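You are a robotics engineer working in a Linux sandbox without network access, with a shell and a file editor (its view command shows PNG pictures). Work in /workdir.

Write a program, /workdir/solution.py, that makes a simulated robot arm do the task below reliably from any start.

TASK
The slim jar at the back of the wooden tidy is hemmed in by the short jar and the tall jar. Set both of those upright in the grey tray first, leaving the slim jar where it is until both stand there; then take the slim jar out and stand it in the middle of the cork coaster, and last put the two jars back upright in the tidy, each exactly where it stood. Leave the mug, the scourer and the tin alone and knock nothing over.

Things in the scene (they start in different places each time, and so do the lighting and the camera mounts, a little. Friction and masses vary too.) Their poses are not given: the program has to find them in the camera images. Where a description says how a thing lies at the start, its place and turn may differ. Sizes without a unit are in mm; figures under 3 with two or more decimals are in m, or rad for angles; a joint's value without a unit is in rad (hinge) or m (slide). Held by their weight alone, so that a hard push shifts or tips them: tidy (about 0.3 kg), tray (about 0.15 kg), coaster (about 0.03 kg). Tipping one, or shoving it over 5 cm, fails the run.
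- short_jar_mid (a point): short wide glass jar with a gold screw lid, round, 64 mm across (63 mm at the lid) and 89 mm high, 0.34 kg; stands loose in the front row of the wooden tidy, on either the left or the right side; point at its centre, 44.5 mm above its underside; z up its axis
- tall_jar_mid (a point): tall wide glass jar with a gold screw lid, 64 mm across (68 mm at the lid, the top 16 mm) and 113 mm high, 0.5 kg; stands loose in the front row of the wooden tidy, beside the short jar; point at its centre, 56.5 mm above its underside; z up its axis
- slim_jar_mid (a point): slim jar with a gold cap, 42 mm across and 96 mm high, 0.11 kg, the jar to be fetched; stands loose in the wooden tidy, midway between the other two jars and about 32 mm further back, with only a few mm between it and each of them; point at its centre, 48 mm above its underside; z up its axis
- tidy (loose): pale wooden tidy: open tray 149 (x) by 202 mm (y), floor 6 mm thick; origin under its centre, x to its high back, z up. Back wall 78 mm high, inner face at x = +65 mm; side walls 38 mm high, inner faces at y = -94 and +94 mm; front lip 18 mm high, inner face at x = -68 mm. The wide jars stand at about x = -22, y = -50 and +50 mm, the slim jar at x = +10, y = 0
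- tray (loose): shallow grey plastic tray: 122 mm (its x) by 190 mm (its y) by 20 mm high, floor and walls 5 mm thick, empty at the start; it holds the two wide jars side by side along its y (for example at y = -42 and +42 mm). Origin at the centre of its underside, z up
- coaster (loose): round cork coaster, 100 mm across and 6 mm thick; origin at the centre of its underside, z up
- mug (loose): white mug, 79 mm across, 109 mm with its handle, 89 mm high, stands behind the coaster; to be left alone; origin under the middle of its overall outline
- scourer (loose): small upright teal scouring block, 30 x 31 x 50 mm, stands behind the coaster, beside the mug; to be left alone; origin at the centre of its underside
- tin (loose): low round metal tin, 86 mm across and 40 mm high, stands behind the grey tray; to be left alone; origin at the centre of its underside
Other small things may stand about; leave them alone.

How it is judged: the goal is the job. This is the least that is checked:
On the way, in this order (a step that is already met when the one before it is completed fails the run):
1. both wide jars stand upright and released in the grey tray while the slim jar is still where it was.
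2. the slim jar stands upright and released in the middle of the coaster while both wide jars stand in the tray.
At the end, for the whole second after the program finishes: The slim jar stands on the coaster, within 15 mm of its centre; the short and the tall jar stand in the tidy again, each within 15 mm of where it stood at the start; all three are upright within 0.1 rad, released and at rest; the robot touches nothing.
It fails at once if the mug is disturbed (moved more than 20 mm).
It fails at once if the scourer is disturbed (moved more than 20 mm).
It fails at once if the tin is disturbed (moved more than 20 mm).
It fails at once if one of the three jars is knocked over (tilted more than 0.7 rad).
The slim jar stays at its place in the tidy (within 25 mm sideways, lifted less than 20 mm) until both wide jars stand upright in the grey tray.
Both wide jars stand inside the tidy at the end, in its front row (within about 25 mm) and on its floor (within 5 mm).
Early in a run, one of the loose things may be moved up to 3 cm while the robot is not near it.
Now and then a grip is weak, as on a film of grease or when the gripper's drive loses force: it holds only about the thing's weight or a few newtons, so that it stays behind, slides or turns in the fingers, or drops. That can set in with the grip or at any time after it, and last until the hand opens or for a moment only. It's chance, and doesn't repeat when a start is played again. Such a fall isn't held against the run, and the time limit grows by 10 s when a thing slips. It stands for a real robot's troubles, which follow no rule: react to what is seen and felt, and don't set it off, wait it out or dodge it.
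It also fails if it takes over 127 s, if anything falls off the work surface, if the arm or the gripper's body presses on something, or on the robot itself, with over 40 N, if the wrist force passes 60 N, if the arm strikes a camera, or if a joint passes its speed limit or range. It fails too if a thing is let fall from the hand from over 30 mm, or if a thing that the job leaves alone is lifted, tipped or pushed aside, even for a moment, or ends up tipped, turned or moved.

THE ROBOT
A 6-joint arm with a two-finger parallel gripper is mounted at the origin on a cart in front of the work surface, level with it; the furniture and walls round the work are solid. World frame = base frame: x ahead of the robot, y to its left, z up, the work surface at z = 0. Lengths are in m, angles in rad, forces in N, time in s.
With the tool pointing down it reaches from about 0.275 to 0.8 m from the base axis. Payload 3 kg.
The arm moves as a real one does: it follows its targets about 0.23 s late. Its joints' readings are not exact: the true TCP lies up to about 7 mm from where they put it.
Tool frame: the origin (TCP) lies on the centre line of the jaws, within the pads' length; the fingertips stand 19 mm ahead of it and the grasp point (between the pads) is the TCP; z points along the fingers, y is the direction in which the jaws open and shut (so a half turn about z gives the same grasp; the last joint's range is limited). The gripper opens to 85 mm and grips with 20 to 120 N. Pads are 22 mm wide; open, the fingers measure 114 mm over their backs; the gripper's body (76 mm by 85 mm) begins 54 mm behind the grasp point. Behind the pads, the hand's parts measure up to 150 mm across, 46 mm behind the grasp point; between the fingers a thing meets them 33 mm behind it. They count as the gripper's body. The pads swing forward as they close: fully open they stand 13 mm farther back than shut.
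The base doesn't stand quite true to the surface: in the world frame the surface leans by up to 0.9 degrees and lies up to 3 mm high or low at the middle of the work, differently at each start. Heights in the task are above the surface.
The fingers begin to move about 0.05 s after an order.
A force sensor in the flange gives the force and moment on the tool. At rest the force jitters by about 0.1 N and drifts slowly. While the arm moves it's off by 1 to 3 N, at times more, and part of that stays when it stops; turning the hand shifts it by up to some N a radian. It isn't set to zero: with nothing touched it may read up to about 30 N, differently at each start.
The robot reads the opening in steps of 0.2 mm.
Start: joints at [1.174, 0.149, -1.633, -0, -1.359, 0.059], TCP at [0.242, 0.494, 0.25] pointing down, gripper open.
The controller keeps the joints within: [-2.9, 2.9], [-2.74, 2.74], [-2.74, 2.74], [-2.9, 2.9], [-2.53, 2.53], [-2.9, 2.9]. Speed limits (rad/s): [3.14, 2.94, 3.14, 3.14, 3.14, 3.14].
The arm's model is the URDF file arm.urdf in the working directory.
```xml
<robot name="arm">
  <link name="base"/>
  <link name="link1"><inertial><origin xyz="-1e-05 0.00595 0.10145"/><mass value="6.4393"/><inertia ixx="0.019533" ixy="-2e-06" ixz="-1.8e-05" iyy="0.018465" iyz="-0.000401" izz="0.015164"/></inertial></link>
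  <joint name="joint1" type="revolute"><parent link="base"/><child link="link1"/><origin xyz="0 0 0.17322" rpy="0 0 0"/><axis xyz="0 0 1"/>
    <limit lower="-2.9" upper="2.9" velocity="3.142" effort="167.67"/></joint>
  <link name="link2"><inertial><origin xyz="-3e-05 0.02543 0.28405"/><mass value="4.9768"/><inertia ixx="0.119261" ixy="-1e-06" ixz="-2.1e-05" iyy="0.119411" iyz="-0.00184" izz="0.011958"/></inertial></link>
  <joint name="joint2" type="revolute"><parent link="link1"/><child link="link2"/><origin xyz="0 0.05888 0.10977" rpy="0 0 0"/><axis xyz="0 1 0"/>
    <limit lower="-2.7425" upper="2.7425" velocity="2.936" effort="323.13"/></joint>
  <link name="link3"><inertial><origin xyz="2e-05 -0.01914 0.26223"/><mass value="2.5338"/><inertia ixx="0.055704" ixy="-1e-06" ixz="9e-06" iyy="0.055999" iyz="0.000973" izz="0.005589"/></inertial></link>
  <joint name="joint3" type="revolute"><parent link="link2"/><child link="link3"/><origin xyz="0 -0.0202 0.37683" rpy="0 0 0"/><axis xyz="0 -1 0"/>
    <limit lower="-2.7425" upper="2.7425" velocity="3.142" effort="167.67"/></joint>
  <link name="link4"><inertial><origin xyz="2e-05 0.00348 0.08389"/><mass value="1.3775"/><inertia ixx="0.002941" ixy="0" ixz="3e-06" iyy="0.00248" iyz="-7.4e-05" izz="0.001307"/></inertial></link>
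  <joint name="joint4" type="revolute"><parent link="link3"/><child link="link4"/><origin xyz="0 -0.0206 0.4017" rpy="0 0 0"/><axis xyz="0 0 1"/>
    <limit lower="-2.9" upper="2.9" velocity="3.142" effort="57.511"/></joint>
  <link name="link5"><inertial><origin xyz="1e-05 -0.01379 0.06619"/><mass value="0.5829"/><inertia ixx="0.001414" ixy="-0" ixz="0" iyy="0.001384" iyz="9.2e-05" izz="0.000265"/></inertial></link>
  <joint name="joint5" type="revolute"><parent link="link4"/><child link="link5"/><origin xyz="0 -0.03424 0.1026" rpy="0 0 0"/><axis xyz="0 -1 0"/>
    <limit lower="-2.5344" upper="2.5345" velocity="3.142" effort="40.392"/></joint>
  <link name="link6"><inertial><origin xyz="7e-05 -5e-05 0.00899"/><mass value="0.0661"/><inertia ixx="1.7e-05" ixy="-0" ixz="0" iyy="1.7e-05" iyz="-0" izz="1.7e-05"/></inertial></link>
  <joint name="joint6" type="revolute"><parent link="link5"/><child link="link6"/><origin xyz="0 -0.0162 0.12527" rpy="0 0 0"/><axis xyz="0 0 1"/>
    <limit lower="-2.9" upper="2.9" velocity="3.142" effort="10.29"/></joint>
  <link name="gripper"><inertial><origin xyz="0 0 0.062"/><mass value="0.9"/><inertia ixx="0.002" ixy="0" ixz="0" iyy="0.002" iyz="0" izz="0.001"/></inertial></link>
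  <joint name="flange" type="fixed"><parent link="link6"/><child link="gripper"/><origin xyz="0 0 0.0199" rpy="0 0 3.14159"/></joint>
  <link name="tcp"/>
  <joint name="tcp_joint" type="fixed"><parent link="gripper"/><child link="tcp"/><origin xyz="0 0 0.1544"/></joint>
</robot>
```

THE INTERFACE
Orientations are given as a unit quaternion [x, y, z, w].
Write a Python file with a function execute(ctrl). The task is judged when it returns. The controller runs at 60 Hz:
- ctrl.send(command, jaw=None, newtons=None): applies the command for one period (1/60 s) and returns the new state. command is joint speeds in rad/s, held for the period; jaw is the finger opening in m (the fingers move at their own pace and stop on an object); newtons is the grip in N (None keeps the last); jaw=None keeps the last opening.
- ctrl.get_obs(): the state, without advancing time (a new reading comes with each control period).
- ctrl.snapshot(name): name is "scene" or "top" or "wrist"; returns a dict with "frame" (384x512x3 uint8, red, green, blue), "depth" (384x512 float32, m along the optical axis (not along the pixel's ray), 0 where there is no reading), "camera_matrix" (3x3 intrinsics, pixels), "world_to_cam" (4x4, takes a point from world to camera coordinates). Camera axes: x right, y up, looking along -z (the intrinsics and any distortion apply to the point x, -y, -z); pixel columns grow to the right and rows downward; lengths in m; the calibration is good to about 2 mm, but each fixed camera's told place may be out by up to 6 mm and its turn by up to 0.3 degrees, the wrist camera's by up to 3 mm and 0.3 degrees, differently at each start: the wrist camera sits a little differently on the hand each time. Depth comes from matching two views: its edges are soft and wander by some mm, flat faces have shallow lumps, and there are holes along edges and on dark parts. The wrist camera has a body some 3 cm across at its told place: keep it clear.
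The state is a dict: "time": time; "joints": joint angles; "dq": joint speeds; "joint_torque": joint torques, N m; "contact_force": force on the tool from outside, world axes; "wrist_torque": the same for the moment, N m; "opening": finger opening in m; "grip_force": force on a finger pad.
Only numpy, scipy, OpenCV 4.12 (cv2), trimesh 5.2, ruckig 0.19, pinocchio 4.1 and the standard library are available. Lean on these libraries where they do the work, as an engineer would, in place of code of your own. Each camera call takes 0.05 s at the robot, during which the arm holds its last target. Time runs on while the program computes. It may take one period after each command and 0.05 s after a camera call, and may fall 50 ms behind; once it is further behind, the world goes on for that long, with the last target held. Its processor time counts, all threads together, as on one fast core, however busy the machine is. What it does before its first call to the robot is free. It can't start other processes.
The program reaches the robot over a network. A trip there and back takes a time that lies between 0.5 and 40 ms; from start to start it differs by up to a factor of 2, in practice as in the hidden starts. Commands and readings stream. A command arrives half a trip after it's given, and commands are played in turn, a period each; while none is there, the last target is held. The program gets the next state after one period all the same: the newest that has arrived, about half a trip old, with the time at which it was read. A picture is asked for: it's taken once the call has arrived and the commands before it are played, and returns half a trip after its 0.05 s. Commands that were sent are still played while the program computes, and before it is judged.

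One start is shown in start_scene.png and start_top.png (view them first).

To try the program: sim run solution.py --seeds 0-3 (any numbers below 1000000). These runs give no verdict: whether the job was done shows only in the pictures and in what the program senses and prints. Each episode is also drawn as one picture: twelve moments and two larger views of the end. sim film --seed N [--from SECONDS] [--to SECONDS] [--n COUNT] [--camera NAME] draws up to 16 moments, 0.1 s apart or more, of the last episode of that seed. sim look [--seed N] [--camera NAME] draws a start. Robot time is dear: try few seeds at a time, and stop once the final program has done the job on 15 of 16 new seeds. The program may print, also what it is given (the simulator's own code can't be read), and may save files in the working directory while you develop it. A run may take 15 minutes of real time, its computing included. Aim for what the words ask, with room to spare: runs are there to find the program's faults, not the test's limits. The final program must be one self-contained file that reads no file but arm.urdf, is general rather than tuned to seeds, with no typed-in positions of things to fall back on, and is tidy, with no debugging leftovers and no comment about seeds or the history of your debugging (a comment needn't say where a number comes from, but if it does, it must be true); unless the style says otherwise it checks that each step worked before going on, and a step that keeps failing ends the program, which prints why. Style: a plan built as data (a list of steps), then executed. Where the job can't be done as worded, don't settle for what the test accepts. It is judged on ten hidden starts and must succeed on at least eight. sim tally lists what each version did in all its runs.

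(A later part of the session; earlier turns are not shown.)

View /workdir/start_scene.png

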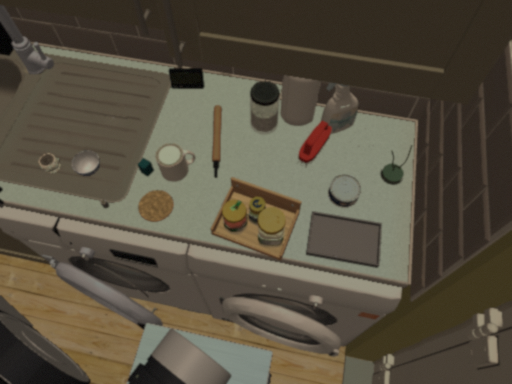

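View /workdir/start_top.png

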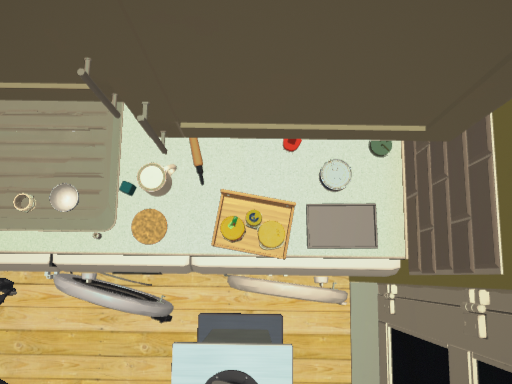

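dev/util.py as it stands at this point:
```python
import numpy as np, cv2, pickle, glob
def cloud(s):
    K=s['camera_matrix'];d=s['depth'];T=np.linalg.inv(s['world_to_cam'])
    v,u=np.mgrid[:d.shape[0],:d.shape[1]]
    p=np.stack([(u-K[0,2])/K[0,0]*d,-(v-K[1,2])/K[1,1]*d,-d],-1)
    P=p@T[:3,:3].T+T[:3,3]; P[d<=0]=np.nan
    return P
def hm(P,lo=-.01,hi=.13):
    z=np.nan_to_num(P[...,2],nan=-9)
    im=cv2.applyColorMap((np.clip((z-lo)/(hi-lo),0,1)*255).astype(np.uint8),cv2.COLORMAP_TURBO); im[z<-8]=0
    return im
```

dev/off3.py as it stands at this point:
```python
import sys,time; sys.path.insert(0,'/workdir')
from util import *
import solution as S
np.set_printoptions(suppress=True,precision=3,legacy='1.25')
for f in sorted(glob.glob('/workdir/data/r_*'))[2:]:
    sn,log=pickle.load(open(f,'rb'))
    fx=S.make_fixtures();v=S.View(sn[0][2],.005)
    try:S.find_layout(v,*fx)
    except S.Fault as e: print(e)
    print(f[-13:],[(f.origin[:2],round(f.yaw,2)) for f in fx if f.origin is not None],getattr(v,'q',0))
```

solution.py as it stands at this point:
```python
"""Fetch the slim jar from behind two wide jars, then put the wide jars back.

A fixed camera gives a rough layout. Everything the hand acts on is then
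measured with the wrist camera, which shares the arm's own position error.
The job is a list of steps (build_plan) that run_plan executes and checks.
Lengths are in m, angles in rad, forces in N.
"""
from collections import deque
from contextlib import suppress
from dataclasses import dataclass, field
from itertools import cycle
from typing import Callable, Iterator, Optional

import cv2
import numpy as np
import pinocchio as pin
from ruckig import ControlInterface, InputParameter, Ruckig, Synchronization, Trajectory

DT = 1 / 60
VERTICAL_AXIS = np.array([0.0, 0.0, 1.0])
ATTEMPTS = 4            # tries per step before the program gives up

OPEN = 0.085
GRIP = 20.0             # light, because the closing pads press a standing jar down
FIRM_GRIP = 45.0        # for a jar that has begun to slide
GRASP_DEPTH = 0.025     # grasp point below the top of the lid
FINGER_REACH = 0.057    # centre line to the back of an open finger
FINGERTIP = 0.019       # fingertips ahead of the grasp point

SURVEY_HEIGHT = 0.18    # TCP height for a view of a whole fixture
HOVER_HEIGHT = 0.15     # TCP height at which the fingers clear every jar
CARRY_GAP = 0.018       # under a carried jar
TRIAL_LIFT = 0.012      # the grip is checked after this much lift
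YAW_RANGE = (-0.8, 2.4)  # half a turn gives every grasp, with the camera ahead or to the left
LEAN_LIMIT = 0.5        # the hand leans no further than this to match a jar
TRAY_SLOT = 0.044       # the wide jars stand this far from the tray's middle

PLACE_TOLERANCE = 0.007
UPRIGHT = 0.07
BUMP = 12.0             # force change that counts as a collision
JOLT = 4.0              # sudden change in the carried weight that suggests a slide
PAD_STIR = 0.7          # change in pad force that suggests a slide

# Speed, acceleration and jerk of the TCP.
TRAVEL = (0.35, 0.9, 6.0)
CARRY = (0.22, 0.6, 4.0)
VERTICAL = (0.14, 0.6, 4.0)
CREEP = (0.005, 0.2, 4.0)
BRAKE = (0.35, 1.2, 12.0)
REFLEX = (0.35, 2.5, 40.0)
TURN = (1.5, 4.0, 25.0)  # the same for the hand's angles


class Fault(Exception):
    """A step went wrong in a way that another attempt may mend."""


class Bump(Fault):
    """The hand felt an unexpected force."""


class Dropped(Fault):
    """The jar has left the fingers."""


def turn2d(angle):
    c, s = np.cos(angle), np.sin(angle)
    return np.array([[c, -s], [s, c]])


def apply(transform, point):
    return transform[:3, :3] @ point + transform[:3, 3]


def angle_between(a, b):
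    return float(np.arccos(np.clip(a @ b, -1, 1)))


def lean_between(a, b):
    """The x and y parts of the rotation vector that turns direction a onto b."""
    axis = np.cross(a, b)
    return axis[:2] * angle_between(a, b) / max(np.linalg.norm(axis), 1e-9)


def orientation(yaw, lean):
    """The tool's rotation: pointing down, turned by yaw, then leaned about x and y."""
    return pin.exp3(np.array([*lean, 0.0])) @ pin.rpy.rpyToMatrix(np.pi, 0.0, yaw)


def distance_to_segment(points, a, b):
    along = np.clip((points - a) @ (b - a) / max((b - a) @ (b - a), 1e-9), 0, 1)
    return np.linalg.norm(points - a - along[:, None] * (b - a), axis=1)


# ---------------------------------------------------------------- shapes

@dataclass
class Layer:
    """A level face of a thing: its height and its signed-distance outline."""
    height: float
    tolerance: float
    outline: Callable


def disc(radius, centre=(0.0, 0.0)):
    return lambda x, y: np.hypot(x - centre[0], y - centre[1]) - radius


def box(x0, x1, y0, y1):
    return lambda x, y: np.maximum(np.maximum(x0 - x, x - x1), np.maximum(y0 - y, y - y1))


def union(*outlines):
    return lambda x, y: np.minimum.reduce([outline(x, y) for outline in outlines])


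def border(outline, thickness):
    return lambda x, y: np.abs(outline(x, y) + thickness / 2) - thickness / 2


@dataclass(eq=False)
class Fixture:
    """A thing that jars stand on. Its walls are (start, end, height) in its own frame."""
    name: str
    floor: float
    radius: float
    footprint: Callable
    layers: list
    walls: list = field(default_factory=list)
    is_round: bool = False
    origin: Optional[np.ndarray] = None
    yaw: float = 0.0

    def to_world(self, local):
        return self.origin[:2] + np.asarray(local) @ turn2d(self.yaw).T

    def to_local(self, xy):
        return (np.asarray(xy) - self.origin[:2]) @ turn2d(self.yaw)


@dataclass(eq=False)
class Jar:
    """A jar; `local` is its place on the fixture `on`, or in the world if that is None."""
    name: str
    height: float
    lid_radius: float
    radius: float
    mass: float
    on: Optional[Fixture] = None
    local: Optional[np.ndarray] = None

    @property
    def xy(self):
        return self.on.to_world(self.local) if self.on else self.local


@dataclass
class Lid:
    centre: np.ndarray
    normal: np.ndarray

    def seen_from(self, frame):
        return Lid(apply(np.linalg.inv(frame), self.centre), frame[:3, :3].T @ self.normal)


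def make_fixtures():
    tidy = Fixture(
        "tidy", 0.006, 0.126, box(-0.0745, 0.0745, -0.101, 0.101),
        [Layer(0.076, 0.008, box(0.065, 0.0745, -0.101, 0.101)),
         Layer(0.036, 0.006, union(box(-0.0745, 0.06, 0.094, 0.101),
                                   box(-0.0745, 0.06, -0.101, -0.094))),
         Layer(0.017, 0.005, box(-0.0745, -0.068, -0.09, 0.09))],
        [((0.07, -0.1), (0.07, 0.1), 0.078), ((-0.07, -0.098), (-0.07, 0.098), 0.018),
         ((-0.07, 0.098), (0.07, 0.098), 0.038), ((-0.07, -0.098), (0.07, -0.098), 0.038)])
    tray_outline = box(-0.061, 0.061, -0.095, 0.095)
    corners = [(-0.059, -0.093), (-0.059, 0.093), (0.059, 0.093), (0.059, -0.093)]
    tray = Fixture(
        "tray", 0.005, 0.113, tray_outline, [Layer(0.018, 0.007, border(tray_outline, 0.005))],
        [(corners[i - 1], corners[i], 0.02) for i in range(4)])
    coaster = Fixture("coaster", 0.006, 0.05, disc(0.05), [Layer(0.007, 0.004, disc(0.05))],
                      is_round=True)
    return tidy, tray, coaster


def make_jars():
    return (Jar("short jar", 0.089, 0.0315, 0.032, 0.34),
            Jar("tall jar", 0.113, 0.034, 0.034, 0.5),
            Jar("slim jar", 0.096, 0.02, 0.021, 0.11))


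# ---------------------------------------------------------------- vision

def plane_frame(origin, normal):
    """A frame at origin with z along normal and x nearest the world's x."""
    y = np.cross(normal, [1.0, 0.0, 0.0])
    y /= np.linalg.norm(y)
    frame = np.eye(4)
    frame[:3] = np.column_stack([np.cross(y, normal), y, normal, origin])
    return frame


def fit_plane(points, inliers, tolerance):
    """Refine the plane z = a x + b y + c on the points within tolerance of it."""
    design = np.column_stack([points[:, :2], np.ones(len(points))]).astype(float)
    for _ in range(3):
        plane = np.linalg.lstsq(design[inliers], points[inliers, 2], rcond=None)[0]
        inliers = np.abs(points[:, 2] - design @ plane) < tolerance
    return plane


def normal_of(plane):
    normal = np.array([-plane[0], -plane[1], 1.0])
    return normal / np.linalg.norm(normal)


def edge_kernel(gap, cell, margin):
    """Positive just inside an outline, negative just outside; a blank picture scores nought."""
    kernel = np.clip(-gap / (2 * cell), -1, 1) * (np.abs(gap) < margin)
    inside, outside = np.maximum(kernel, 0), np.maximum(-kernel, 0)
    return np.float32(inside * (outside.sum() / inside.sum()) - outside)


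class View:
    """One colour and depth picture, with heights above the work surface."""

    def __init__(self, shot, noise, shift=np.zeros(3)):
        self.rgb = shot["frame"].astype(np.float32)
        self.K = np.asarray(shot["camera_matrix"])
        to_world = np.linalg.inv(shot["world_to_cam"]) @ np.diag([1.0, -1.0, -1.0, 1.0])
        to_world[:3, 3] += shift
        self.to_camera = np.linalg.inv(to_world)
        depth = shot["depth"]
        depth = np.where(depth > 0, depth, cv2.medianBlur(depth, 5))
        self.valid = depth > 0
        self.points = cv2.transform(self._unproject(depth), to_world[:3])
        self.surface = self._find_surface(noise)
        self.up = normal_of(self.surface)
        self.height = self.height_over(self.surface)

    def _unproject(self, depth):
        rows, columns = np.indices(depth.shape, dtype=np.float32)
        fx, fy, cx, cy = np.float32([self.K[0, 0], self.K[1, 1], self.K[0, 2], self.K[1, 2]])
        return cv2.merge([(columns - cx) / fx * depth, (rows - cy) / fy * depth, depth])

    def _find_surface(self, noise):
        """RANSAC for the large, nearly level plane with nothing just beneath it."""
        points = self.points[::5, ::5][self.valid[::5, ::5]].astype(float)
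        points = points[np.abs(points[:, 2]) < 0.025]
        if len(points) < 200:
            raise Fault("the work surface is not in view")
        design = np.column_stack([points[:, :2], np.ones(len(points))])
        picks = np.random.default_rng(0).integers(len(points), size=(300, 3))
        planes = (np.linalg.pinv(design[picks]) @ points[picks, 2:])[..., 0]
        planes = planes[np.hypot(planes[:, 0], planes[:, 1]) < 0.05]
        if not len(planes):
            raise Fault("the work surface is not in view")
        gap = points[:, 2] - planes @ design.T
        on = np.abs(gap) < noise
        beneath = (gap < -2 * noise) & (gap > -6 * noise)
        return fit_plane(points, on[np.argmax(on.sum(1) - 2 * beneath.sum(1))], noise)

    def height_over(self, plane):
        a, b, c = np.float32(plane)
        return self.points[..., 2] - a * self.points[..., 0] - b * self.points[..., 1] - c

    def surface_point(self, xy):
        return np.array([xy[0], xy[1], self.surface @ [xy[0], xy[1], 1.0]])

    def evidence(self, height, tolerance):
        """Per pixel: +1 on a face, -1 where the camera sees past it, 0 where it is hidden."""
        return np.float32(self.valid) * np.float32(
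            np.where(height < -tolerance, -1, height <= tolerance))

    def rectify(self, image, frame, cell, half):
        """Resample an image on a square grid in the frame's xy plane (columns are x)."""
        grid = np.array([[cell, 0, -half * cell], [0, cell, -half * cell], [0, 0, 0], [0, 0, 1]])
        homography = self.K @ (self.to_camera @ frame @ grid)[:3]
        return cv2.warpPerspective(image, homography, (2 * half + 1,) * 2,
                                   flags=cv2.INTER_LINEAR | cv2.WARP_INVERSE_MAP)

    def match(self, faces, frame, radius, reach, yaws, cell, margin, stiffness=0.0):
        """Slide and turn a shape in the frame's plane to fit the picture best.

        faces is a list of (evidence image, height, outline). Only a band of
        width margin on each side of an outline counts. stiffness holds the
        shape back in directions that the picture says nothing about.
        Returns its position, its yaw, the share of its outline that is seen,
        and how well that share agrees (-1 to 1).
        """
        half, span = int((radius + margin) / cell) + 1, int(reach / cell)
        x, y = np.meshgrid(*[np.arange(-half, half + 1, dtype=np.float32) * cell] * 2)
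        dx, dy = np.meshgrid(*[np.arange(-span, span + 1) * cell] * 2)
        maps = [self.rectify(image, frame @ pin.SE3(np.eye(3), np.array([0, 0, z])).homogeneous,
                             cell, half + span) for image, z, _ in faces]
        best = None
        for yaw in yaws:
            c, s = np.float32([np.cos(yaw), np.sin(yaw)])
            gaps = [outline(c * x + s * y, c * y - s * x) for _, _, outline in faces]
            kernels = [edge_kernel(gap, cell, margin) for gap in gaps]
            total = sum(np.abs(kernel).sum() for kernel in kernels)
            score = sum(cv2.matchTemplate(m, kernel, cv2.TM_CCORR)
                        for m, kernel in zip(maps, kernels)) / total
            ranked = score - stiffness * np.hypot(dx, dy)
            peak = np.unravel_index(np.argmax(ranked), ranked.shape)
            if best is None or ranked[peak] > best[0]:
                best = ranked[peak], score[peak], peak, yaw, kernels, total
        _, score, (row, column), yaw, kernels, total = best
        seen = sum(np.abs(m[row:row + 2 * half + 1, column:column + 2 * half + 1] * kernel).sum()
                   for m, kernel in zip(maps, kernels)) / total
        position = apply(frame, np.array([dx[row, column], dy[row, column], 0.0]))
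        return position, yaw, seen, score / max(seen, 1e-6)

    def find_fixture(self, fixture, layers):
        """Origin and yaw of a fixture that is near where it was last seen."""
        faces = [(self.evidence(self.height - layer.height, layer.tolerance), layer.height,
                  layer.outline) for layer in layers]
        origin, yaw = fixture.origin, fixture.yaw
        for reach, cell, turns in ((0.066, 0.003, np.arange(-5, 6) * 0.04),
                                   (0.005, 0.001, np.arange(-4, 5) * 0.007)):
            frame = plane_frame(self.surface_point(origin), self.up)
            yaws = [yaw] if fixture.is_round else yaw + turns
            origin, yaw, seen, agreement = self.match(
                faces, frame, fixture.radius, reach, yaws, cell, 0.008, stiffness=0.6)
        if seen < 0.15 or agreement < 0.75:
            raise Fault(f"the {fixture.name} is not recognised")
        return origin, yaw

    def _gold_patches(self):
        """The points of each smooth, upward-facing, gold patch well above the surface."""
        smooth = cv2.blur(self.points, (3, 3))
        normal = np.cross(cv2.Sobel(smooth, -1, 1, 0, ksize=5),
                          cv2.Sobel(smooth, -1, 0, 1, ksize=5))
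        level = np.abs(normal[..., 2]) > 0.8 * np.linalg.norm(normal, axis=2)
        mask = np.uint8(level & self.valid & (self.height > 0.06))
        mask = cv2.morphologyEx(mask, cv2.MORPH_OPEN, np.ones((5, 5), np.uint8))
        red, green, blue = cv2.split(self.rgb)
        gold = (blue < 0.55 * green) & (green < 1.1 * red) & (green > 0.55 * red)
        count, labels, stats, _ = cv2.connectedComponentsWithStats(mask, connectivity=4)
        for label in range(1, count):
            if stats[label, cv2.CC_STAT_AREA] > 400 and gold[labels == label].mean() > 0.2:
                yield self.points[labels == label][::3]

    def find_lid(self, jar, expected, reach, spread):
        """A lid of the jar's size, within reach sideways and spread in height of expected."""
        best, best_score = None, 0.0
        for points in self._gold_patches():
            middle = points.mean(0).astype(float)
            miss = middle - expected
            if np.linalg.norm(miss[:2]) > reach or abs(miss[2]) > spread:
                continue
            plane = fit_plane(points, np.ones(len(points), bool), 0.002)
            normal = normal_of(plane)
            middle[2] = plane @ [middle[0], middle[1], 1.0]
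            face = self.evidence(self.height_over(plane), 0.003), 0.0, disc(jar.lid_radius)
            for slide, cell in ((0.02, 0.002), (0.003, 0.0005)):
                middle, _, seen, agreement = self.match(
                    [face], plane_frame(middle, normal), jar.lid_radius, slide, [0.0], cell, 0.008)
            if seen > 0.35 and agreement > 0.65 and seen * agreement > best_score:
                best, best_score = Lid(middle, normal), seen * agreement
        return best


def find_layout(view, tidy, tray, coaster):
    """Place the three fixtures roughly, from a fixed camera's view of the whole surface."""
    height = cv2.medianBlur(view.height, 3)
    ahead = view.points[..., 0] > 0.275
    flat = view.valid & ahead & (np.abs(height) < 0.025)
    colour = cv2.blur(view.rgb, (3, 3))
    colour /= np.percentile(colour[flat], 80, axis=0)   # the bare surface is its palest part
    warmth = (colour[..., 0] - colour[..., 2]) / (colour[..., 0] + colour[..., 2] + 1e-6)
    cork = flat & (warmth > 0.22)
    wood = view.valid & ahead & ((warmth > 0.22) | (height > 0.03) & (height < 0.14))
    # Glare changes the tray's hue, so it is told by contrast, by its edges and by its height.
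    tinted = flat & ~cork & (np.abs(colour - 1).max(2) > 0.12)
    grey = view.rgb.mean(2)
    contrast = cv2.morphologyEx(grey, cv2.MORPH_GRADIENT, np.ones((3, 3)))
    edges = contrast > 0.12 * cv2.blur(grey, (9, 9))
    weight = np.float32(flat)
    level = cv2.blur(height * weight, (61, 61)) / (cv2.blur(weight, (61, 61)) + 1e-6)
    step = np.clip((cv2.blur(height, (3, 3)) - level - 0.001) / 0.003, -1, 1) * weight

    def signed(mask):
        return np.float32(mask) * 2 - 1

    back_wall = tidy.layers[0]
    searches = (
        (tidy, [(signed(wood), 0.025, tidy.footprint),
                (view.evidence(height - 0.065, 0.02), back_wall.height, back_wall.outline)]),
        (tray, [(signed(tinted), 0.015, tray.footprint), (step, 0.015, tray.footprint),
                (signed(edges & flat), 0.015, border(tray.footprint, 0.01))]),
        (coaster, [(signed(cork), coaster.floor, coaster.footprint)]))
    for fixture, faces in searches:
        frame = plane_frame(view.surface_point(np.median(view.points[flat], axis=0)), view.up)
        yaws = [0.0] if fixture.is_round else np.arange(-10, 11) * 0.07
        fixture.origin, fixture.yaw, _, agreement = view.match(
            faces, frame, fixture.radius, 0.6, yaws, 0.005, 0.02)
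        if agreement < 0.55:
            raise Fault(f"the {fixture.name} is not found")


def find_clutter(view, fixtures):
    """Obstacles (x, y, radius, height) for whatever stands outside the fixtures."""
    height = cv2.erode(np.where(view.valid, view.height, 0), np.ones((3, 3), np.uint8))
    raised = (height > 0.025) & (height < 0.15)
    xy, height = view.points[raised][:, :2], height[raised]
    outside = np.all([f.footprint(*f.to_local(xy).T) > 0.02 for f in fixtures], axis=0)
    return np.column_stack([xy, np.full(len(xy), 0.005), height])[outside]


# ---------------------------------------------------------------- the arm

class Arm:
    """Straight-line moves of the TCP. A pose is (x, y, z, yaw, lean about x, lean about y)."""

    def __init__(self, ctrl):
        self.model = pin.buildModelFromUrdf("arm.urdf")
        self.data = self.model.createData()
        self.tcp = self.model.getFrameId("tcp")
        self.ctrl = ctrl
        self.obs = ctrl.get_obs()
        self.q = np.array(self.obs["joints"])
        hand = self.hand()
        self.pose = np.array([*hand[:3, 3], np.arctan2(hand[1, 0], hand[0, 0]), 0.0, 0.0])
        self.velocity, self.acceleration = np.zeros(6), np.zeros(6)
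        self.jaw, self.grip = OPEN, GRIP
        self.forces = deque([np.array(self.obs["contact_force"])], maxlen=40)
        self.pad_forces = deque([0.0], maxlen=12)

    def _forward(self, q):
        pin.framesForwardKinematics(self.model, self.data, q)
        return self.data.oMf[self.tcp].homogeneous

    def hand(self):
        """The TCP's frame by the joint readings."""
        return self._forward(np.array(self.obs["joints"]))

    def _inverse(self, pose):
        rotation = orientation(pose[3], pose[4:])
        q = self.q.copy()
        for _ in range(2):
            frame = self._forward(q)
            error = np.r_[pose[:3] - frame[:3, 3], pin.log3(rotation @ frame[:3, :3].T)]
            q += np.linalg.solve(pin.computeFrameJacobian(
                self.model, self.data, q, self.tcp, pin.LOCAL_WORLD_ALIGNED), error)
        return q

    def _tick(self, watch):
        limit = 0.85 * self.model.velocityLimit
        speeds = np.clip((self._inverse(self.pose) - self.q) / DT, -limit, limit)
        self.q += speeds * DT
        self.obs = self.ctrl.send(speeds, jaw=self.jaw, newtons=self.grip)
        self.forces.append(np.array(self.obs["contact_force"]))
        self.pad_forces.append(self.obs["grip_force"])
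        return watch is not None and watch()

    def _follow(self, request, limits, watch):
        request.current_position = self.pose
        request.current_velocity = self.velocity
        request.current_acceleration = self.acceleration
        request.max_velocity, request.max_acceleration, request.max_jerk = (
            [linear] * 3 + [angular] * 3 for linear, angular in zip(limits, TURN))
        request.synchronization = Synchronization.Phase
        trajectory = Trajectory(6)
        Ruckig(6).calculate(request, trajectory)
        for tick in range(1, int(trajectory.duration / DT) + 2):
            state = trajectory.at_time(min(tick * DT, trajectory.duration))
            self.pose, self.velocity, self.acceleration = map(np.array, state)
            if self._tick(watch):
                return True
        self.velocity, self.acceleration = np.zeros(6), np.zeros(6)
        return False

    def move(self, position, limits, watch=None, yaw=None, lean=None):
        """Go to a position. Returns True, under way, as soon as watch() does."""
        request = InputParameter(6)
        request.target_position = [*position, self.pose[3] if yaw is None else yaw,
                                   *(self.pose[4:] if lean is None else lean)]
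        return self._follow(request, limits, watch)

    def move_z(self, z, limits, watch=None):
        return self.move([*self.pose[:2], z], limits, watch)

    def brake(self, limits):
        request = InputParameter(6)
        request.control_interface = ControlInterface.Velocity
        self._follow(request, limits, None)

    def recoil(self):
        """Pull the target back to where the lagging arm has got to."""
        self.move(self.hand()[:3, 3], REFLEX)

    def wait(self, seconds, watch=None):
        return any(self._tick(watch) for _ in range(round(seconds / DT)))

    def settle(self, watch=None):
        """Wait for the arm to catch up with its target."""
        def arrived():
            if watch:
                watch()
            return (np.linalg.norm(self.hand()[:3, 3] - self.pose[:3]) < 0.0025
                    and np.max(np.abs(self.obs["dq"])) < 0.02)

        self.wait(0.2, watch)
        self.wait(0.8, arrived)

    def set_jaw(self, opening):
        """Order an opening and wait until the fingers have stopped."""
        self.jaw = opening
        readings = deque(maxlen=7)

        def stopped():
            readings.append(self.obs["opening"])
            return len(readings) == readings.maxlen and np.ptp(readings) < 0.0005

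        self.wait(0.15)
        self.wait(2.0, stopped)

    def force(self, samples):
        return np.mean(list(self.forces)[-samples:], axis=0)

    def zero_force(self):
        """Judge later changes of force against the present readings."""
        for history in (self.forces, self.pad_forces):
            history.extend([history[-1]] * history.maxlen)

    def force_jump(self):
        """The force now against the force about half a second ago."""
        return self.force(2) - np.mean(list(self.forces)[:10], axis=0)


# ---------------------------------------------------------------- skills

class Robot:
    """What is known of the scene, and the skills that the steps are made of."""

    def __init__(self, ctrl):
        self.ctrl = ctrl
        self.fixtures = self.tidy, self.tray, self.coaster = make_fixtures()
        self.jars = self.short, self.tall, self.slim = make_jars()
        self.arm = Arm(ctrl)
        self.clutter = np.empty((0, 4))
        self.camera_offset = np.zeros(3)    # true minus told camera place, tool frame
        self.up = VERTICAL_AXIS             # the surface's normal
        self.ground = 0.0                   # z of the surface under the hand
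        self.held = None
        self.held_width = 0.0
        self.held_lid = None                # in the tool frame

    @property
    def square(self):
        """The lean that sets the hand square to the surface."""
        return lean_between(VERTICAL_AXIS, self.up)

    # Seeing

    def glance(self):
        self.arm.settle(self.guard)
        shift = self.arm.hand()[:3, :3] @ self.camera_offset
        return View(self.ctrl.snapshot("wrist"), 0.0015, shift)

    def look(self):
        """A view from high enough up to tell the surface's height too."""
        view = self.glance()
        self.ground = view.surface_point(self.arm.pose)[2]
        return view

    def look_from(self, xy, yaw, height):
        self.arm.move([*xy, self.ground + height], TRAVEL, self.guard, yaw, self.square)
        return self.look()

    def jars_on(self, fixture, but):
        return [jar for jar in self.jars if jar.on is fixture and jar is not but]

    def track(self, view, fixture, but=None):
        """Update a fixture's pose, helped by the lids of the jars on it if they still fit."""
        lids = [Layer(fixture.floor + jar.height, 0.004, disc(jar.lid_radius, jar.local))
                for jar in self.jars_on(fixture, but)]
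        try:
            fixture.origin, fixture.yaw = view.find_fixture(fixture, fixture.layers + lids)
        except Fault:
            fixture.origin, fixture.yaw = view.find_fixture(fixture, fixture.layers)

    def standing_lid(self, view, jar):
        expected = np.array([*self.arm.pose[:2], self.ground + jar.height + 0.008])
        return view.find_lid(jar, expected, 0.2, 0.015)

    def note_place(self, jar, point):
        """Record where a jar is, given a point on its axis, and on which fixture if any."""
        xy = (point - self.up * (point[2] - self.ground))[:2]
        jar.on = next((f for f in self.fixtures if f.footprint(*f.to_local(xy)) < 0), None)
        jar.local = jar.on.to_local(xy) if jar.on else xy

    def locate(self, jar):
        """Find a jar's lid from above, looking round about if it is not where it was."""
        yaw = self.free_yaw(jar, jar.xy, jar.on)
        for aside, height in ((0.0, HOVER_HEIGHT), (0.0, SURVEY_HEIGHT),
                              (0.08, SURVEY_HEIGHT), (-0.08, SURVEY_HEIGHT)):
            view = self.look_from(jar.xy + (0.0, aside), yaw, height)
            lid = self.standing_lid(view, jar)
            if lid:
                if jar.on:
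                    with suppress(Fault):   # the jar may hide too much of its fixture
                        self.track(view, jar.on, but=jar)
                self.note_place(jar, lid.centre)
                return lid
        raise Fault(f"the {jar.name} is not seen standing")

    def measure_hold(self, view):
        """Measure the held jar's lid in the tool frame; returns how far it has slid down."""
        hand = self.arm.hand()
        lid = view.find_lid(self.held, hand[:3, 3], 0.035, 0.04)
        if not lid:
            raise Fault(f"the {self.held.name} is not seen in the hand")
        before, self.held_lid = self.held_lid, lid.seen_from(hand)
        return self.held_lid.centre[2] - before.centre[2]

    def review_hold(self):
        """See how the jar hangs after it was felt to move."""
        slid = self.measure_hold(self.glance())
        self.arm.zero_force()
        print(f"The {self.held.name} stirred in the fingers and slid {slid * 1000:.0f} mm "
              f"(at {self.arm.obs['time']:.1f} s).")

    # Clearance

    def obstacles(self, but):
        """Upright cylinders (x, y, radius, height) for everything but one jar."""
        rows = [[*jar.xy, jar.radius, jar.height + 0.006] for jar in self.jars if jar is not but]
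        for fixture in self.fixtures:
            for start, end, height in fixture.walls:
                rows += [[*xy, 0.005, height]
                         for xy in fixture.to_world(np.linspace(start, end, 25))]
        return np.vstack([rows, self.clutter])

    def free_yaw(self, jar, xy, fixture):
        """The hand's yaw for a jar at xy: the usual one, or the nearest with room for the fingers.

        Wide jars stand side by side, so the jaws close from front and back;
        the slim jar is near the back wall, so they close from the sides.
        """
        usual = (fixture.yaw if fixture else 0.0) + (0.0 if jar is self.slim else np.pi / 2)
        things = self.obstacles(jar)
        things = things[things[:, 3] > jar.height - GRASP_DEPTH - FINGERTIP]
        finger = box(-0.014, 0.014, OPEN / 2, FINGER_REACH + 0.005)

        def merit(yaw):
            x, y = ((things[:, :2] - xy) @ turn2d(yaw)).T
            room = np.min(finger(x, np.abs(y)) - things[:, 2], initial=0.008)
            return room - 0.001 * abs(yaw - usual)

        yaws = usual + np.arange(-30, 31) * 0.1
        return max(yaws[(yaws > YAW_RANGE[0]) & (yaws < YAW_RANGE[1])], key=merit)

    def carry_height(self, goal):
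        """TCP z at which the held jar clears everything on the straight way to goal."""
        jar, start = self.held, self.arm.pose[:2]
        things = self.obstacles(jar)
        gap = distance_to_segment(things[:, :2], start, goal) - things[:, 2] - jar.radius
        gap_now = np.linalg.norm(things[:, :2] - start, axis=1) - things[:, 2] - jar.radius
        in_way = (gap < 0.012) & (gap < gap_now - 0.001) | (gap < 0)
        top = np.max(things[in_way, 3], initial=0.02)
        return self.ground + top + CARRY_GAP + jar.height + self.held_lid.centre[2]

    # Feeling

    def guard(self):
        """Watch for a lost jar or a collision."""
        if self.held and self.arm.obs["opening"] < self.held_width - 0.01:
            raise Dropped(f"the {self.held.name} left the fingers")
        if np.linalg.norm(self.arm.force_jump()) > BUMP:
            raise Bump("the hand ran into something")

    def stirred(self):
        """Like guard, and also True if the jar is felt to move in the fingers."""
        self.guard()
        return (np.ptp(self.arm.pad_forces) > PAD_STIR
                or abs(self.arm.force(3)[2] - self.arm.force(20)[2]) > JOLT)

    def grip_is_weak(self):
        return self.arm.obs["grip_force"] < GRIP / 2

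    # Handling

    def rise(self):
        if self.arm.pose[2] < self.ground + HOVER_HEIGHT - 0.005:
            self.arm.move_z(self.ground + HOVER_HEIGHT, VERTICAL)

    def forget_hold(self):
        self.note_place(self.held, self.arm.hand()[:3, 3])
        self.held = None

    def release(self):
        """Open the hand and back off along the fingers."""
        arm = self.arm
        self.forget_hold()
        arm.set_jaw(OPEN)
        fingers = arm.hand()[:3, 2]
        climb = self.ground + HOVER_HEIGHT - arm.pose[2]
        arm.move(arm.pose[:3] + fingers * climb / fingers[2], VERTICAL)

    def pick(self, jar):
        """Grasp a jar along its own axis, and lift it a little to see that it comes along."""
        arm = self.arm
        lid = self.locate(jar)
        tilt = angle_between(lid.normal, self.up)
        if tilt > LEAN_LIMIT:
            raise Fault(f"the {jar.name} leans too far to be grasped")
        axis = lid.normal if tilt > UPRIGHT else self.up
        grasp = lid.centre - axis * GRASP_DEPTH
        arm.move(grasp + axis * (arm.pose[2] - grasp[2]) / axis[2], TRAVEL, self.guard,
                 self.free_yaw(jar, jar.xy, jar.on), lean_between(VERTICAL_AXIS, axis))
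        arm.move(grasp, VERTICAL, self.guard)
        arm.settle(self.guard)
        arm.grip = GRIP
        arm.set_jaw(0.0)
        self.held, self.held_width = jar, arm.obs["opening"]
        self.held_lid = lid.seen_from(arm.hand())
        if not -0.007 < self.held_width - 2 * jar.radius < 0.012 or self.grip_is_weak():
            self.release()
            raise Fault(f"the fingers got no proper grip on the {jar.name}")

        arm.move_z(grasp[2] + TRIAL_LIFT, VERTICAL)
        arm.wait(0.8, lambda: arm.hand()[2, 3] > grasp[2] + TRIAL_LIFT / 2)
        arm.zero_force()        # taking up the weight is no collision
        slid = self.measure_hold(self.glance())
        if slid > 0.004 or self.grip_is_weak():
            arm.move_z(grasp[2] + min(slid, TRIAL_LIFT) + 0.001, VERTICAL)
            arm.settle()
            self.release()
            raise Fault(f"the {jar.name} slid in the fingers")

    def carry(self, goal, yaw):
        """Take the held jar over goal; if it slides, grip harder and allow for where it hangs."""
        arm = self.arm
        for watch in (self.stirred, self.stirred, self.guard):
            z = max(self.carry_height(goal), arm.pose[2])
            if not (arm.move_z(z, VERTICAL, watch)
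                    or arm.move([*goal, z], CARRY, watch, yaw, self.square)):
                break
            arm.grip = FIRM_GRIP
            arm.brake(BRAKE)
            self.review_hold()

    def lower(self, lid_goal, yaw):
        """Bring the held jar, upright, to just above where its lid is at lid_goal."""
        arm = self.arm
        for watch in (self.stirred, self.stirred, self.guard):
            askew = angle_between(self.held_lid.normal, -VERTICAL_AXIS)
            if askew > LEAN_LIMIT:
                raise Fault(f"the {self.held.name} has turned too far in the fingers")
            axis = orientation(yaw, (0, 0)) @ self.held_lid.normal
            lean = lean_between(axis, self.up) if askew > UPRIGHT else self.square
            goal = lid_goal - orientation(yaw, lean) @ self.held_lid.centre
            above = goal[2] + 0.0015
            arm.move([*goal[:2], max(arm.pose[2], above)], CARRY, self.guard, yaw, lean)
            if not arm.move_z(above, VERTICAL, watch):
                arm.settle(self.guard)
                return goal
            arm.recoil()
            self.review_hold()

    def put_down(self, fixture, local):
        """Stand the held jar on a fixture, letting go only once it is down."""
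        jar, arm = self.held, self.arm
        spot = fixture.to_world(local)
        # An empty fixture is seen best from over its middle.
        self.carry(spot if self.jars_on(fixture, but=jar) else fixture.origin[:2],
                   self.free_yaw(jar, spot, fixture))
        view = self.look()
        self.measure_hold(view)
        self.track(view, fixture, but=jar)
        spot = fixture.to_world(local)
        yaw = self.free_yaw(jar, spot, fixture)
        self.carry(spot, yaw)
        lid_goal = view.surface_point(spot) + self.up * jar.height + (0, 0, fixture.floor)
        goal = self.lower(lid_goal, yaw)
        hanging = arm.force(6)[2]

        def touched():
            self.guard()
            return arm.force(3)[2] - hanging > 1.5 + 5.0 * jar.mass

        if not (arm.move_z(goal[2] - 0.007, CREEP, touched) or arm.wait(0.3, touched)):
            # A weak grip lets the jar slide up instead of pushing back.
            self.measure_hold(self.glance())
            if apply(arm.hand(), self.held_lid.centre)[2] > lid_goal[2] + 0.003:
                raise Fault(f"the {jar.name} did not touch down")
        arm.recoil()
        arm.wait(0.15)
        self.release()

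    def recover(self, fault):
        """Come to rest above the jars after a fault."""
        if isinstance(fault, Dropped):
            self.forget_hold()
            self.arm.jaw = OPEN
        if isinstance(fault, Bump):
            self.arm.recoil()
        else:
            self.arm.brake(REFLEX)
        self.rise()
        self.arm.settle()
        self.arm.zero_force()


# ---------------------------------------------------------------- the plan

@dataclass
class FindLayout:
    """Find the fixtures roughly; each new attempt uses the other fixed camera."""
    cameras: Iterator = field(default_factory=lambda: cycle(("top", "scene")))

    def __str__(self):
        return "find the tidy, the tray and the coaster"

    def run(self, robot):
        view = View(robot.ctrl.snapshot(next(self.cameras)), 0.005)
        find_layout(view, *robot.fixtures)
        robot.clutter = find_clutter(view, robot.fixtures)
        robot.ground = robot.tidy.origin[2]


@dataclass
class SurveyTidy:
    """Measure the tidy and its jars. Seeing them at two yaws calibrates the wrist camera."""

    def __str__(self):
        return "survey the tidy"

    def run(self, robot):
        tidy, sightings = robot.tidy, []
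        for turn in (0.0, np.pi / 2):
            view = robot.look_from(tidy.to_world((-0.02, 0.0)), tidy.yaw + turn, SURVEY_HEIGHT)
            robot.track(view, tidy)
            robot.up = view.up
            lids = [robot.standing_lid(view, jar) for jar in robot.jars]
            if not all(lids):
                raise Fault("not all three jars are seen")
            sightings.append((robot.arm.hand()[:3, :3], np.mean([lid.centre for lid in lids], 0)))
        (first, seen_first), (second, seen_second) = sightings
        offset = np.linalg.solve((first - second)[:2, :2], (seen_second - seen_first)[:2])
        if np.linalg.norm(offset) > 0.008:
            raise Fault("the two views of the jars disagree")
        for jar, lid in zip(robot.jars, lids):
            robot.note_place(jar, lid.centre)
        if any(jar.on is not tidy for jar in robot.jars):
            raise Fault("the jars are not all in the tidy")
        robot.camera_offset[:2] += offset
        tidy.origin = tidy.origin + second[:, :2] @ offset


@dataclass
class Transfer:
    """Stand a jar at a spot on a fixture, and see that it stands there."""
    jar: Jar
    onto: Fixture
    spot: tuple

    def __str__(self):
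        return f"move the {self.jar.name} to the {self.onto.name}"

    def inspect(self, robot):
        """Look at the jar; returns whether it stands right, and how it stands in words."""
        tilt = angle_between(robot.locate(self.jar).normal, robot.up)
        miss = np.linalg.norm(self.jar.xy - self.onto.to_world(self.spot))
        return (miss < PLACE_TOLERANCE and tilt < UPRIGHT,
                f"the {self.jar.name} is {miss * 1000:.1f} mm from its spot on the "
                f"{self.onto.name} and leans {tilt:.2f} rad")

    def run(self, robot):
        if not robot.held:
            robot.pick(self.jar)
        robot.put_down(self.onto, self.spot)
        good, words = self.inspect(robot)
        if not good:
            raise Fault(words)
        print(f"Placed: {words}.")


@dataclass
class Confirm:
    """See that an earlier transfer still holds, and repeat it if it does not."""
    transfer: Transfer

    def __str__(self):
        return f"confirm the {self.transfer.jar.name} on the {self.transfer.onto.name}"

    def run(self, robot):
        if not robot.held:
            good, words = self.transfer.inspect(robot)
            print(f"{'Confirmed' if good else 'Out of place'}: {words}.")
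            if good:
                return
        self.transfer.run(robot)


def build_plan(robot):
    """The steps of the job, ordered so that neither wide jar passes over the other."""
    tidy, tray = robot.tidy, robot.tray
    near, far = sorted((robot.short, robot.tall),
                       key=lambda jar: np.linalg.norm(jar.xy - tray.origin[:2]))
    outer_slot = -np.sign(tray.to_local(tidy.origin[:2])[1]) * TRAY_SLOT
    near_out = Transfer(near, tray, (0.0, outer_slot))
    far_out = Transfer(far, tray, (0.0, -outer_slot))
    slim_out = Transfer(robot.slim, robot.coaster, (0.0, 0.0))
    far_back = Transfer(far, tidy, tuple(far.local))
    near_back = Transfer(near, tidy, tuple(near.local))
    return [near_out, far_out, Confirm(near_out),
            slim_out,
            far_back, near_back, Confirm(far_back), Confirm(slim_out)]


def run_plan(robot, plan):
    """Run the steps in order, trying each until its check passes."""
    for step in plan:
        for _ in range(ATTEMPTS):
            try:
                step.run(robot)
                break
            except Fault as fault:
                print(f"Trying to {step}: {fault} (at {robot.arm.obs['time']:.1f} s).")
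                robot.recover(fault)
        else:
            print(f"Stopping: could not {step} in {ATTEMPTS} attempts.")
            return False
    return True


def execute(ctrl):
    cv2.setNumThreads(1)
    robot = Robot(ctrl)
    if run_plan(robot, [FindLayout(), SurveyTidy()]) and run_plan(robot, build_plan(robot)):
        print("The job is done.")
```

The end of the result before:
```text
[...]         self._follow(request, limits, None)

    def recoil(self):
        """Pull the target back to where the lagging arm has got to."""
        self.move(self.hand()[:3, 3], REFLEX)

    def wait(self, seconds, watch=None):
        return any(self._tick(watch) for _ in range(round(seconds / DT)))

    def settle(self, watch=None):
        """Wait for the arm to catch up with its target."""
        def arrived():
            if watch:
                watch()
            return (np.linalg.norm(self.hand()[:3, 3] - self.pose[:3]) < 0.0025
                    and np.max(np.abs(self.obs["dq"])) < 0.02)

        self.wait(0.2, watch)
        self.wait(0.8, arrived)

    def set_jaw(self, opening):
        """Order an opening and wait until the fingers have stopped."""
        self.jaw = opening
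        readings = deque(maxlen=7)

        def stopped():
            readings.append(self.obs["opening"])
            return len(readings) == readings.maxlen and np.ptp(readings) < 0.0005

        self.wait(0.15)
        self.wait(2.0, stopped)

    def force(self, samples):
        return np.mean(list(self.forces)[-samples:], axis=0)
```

```bash
cd /workdir/dev; cat > off5.py <<'E'
import sys,os; sys.path.insert(0,'/workdir')
from util import *
import solution as S, inspect, textwrap
src=textwrap.dedent(inspect.getsource(S.View._gold_patches)).replace("> 400 and gold[labels == label].mean() > 0.2","> 1500").replace("yield self.points[labels == label][::3]","yield self.points[labels==label].mean(0),self.height[labels==label].mean(),gold[labels==label].mean(),np.median((blue/(green+1))[labels==label]),np.median((green/(red+1))[labels==label]),np.median(red[labels==label])")
exec(src,S.__dict__)
R=[]
for f in sorted(glob.glob('/workdir/data/r_*'))[2:]:
    sn,log=pickle.load(open(f,'rb'))
    for n,o,s in sn[1:]:
        if n=='wrist': R+=[(*r[1:],r[0][0]) for r in S._gold_patches(S.View(s,.0015))]
R=np.array(R);np.set_printoptions(suppress=True,precision=3)
L=R[(R[:,4]>80)&(R[:,5]<.52)&(R[:,0]>.085)];print(len(L));print(np.percentile(L,[0,1,5,50,95,99,100],axis=0))
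M=R[(R[:,4]>80)&(R[:,5]>.55)&(R[:,0]>.08)&(R[:,0]<.092)];print(len(M));print(np.percentile(M,[0,5,50,95,100],axis=0))
os.chdir('/workdir')
class C:
    o=dict(joints=np.array([1.174,.149,-1.633,0,-1.359,.059]),contact_force=np.zeros(3),grip_force=0)
    def get_obs(s):return s.o
    def send(s,*a,**k):return s.o
a=S.Arm(C());a._tick=lambda w:w is not None and w();rng=np.random.default_rng(0);bad=0
for i in range(20000):
    sc=10.**rng.uniform(-17,-1,6)*(rng.random(6)<.7) if rng.random()<.3 else 10.**rng.uniform(-5,-1,6)*(rng.random(6)<.7)
    g=a.pose+rng.normal(size=6)*sc
    try:
        if a.move(g[:3],[S.TRAVEL,S.CARRY,S.VERTICAL][i%3],lambda:rng.random()<.01,g[3],g[4:]):
            a.brake(S.BRAKE) if i%2 else a.move(a.pose[:3]-a.velocity[:3]*.2,S.REFLEX)
    except Exception as e: bad+=1;last=e;a.velocity*=0;a.acceleration*=0
print('ruckig errors',bad,last if bad else '')
E
python3 off5.py
```

```text
472
[[  0.089   0.647   0.188   0.721 130.      0.427]
 [  0.093   0.656   0.195   0.736 131.71    0.427]
 [  0.093   0.666   0.225   0.778 141.55    0.44 ]
 [  0.104   0.853   0.351   0.834 168.      0.457]
 [  0.17    1.      0.519   0.866 191.45    0.49 ]
 [  0.214   1.      0.527   0.886 200.      0.498]
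 [  0.236   1.      0.533   0.889 208.      0.505]]
19
[[  0.085   0.      0.711   0.855 112.      0.55 ]
 [  0.085   0.      0.748   0.896 116.5     0.551]
 [  0.086   0.      0.878   1.    175.      0.565]
 [  0.088   0.      0.996   1.01  200.8     0.573]
 [  0.088   0.      1.      1.01  217.      0.579]]
ruckig errors 0
```

```bash
cd /workdir; sed -i 's/blue < 0.55 \* green/blue < 0.68 * green/; s/^YAW_RANGE = .*/YAW_RANGE = (-0.8, 2.4)  # half a turn, which gives every grasp/' solution.py; sim run solution.py --seeds 100-107 | grep -v Placed
```

```text
seed 100: ran (74.82 s, 1.31 s of it while the program computed)
  peaks (forces smoothed over 0.04 s; joint_speed as a share of its limit): {'wrist_N': 25.17, 'joint_speed': 0.46}
  printed:
    Confirmed: the tall jar is 1.4 mm from its spot on the tray and leans 0.01 rad.
    Confirmed: the short jar is 3.1 mm from its spot on the tidy and leans 0.00 rad.
    Confirmed: the slim jar is 2.0 mm from its spot on the coaster and leans 0.00 rad.
    The job is done.
seed 101: ran (72.67 s, 1.29 s of it while the program computed)
  peaks (forces smoothed over 0.04 s; joint_speed as a share of its limit): {'wrist_N': 27.59, 'joint_speed': 0.47}
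  printed:
    Confirmed: the short jar is 1.2 mm from its spot on the tray and leans 0.01 rad.
    Confirmed: the tall jar is 4.2 mm from its spot on the tidy and leans 0.00 rad.
    Confirmed: the slim jar is 0.6 mm from its spot on the coaster and leans 0.01 rad.
    The job is done.
seed 102: ran (73.26 s, 1.43 s of it while the program computed)
  peaks (forces smoothed over 0.04 s; joint_speed as a share of its limit): {'wrist_N': 20.53, 'joint_speed': 0.48}
  printed:
    Confirmed: the tall jar is 0.8 mm from its spot on the tray and leans 0.01 rad.
    Confirmed: the short jar is 2.1 mm from its spot on the tidy and leans 0.01 rad.
    Confirmed: the slim jar is 0.6 mm from its spot on the coaster and leans 0.01 rad.
    The job is done.
seed 103: ran (71.9 s, 1.21 s of it while the program computed)
  peaks (forces smoothed over 0.04 s; joint_speed as a share of its limit): {'wrist_N': 29.01, 'joint_speed': 0.48}
  printed:
    Confirmed: the tall jar is 1.1 mm from its spot on the tray and leans 0.01 rad.
    The slim jar stirred in the fingers and slid 4 mm (at 37.1 s).
    Confirmed: the short jar is 3.3 mm from its spot on the tidy and leans 0.01 rad.
    Confirmed: the slim jar is 0.6 mm from its spot on the coaster and leans 0.00 rad.
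    The job is done.
seed 104: ran (74.88 s, 1.27 s of it while the program computed)
  peaks (forces smoothed over 0.04 s; joint_speed as a share of its limit): {'wrist_N': 26.03, 'joint_speed': 0.64}
  printed:
    Confirmed: the short jar is 2.4 mm from its spot on the tray and leans 0.00 rad.
    Confirmed: the tall jar is 0.1 mm from its spot on the tidy and leans 0.01 rad.
    Confirmed: the slim jar is 1.4 mm from its spot on the coaster and leans 0.01 rad.
    The job is done.
seed 105: ran (72.66 s, 1.3 s of it while the program computed)
  peaks (forces smoothed over 0.04 s; joint_speed as a share of its limit): {'wrist_N': 21.42, 'joint_speed': 0.48}
  printed:
    Confirmed: the short jar is 0.8 mm from its spot on the tray and leans 0.01 rad.
    Confirmed: the tall jar is 3.6 mm from its spot on the tidy and leans 0.01 rad.
    Confirmed: the slim jar is 1.7 mm from its spot on the coaster and leans 0.00 rad.
    The job is done.
seed 106: ran (81.31 s, 1.24 s of it while the program computed)
  peaks (forces smoothed over 0.04 s; joint_speed as a share of its limit): {'wrist_N': 26.48, 'joint_speed': 0.65}
  printed:
    Trying to move the tall jar to the tray: the tall jar is 18.5 mm from its spot on the tray and leans 0.00 rad (at 15.8 s).
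    Confirmed: the tall jar is 2.7 mm from its spot on the tray and leans 0.00 rad.
    Confirmed: the short jar is 2.1 mm from its spot on the tidy and leans 0.01 rad.
    Confirmed: the slim jar is 1.0 mm from its spot on the coaster and leans 0.01 rad.
    The job is done.
seed 107: ran (46.17 s, 0.55 s of it while the program computed)
  peaks (forces smoothed over 0.04 s; joint_speed as a share of its limit): {'wrist_N': 23.25, 'joint_speed': 0.46}
  printed:
    Trying to move the tall jar to the tray: the tall jar is 17.7 mm from its spot on the tray and leans 0.01 rad (at 16.0 s).
    Trying to move the tall jar to the tray: the tall jar is 17.3 mm from its spot on the tray and leans 0.01 rad (at 25.5 s).
    Trying to move the tall jar to the tray: the tall jar is 18.4 mm from its spot on the tray and leans 0.01 rad (at 35.1 s).
    Trying to move the tall jar to the tray: the tall jar is 17.3 mm from its spot on the tray and leans 0.01 rad (at 44.5 s).
    Stopping: could not move the tall jar to the tray in 4 attempts.
seed 100 drawn, picture: /workdir/pics/film_27_100.png
seed 101 drawn, picture: /workdir/pics/film_27_101.png
seed 102 drawn, picture: /workdir/pics/film_27_102.png
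seed 103 drawn, picture: /workdir/pics/film_27_103.png
seed 104 drawn, picture: /workdir/pics/film_27_104.png
seed 105 drawn, picture: /workdir/pics/film_27_105.png
seed 106 drawn, picture: /workdir/pics/film_27_106.png
seed 107 drawn, picture: /workdir/pics/film_27_107.png
8 run
```

```bash
cd /workdir; cat > dev/trace.py <<'E'


_ff = View.find_fixture
def _f(self, fixture, layers):
    r = _ff(self, fixture, layers); print('   fit', fixture.name, len(layers), r[0].round(4), round(r[1], 3), self.surface.round(4)); return r
View.find_fixture = _f
_rp = run_plan
def run_plan(robot, plan):
    global ATTEMPTS
    ATTEMPTS = 1
    return _rp(robot, plan[:2] if len(plan) == 2 else plan[:1])
E
cat solution.py dev/trace.py dev/tail.py > dev/traced.py; sim run dev/traced.py --seeds 107
```

```text
seed 107: ran (17.87 s, 0.72 s of it while the program computed)
  peaks (forces smoothed over 0.04 s; joint_speed as a share of its limit): {'wrist_N': 23.09, 'joint_speed': 0.46}
  printed:
       fit tidy 3 [ 0.4924 -0.0643 -0.0062] 0.081 [-0.0144  0.0014  0.001 ]
       fit tidy 3 [ 0.4904 -0.0643 -0.0064] 0.088 [-0.0203 -0.0003  0.0036]
       fit tidy 5 [ 0.492  -0.0648 -0.0059] 0.081 [-0.0204  0.0003  0.0042]
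       fit tray 1 [ 0.4684 -0.3183 -0.0046] 0.107 [-0.0191  0.0041  0.0056]
       fit tray 1 [ 0.4704 -0.3363 -0.0045] 0.107 [-0.0176  0.0051  0.0055]
    Trying to move the tall jar to the tray: the tall jar is 17.5 mm from its spot on the tray and leans 0.01 rad (at 16.2 s).
    Stopping: could not move the tall jar to the tray in 1 attempts.
    /workdir/data/r_220089650.pkl
seed 107 drawn, picture: /workdir/pics/film_28_107.png
1 run
```

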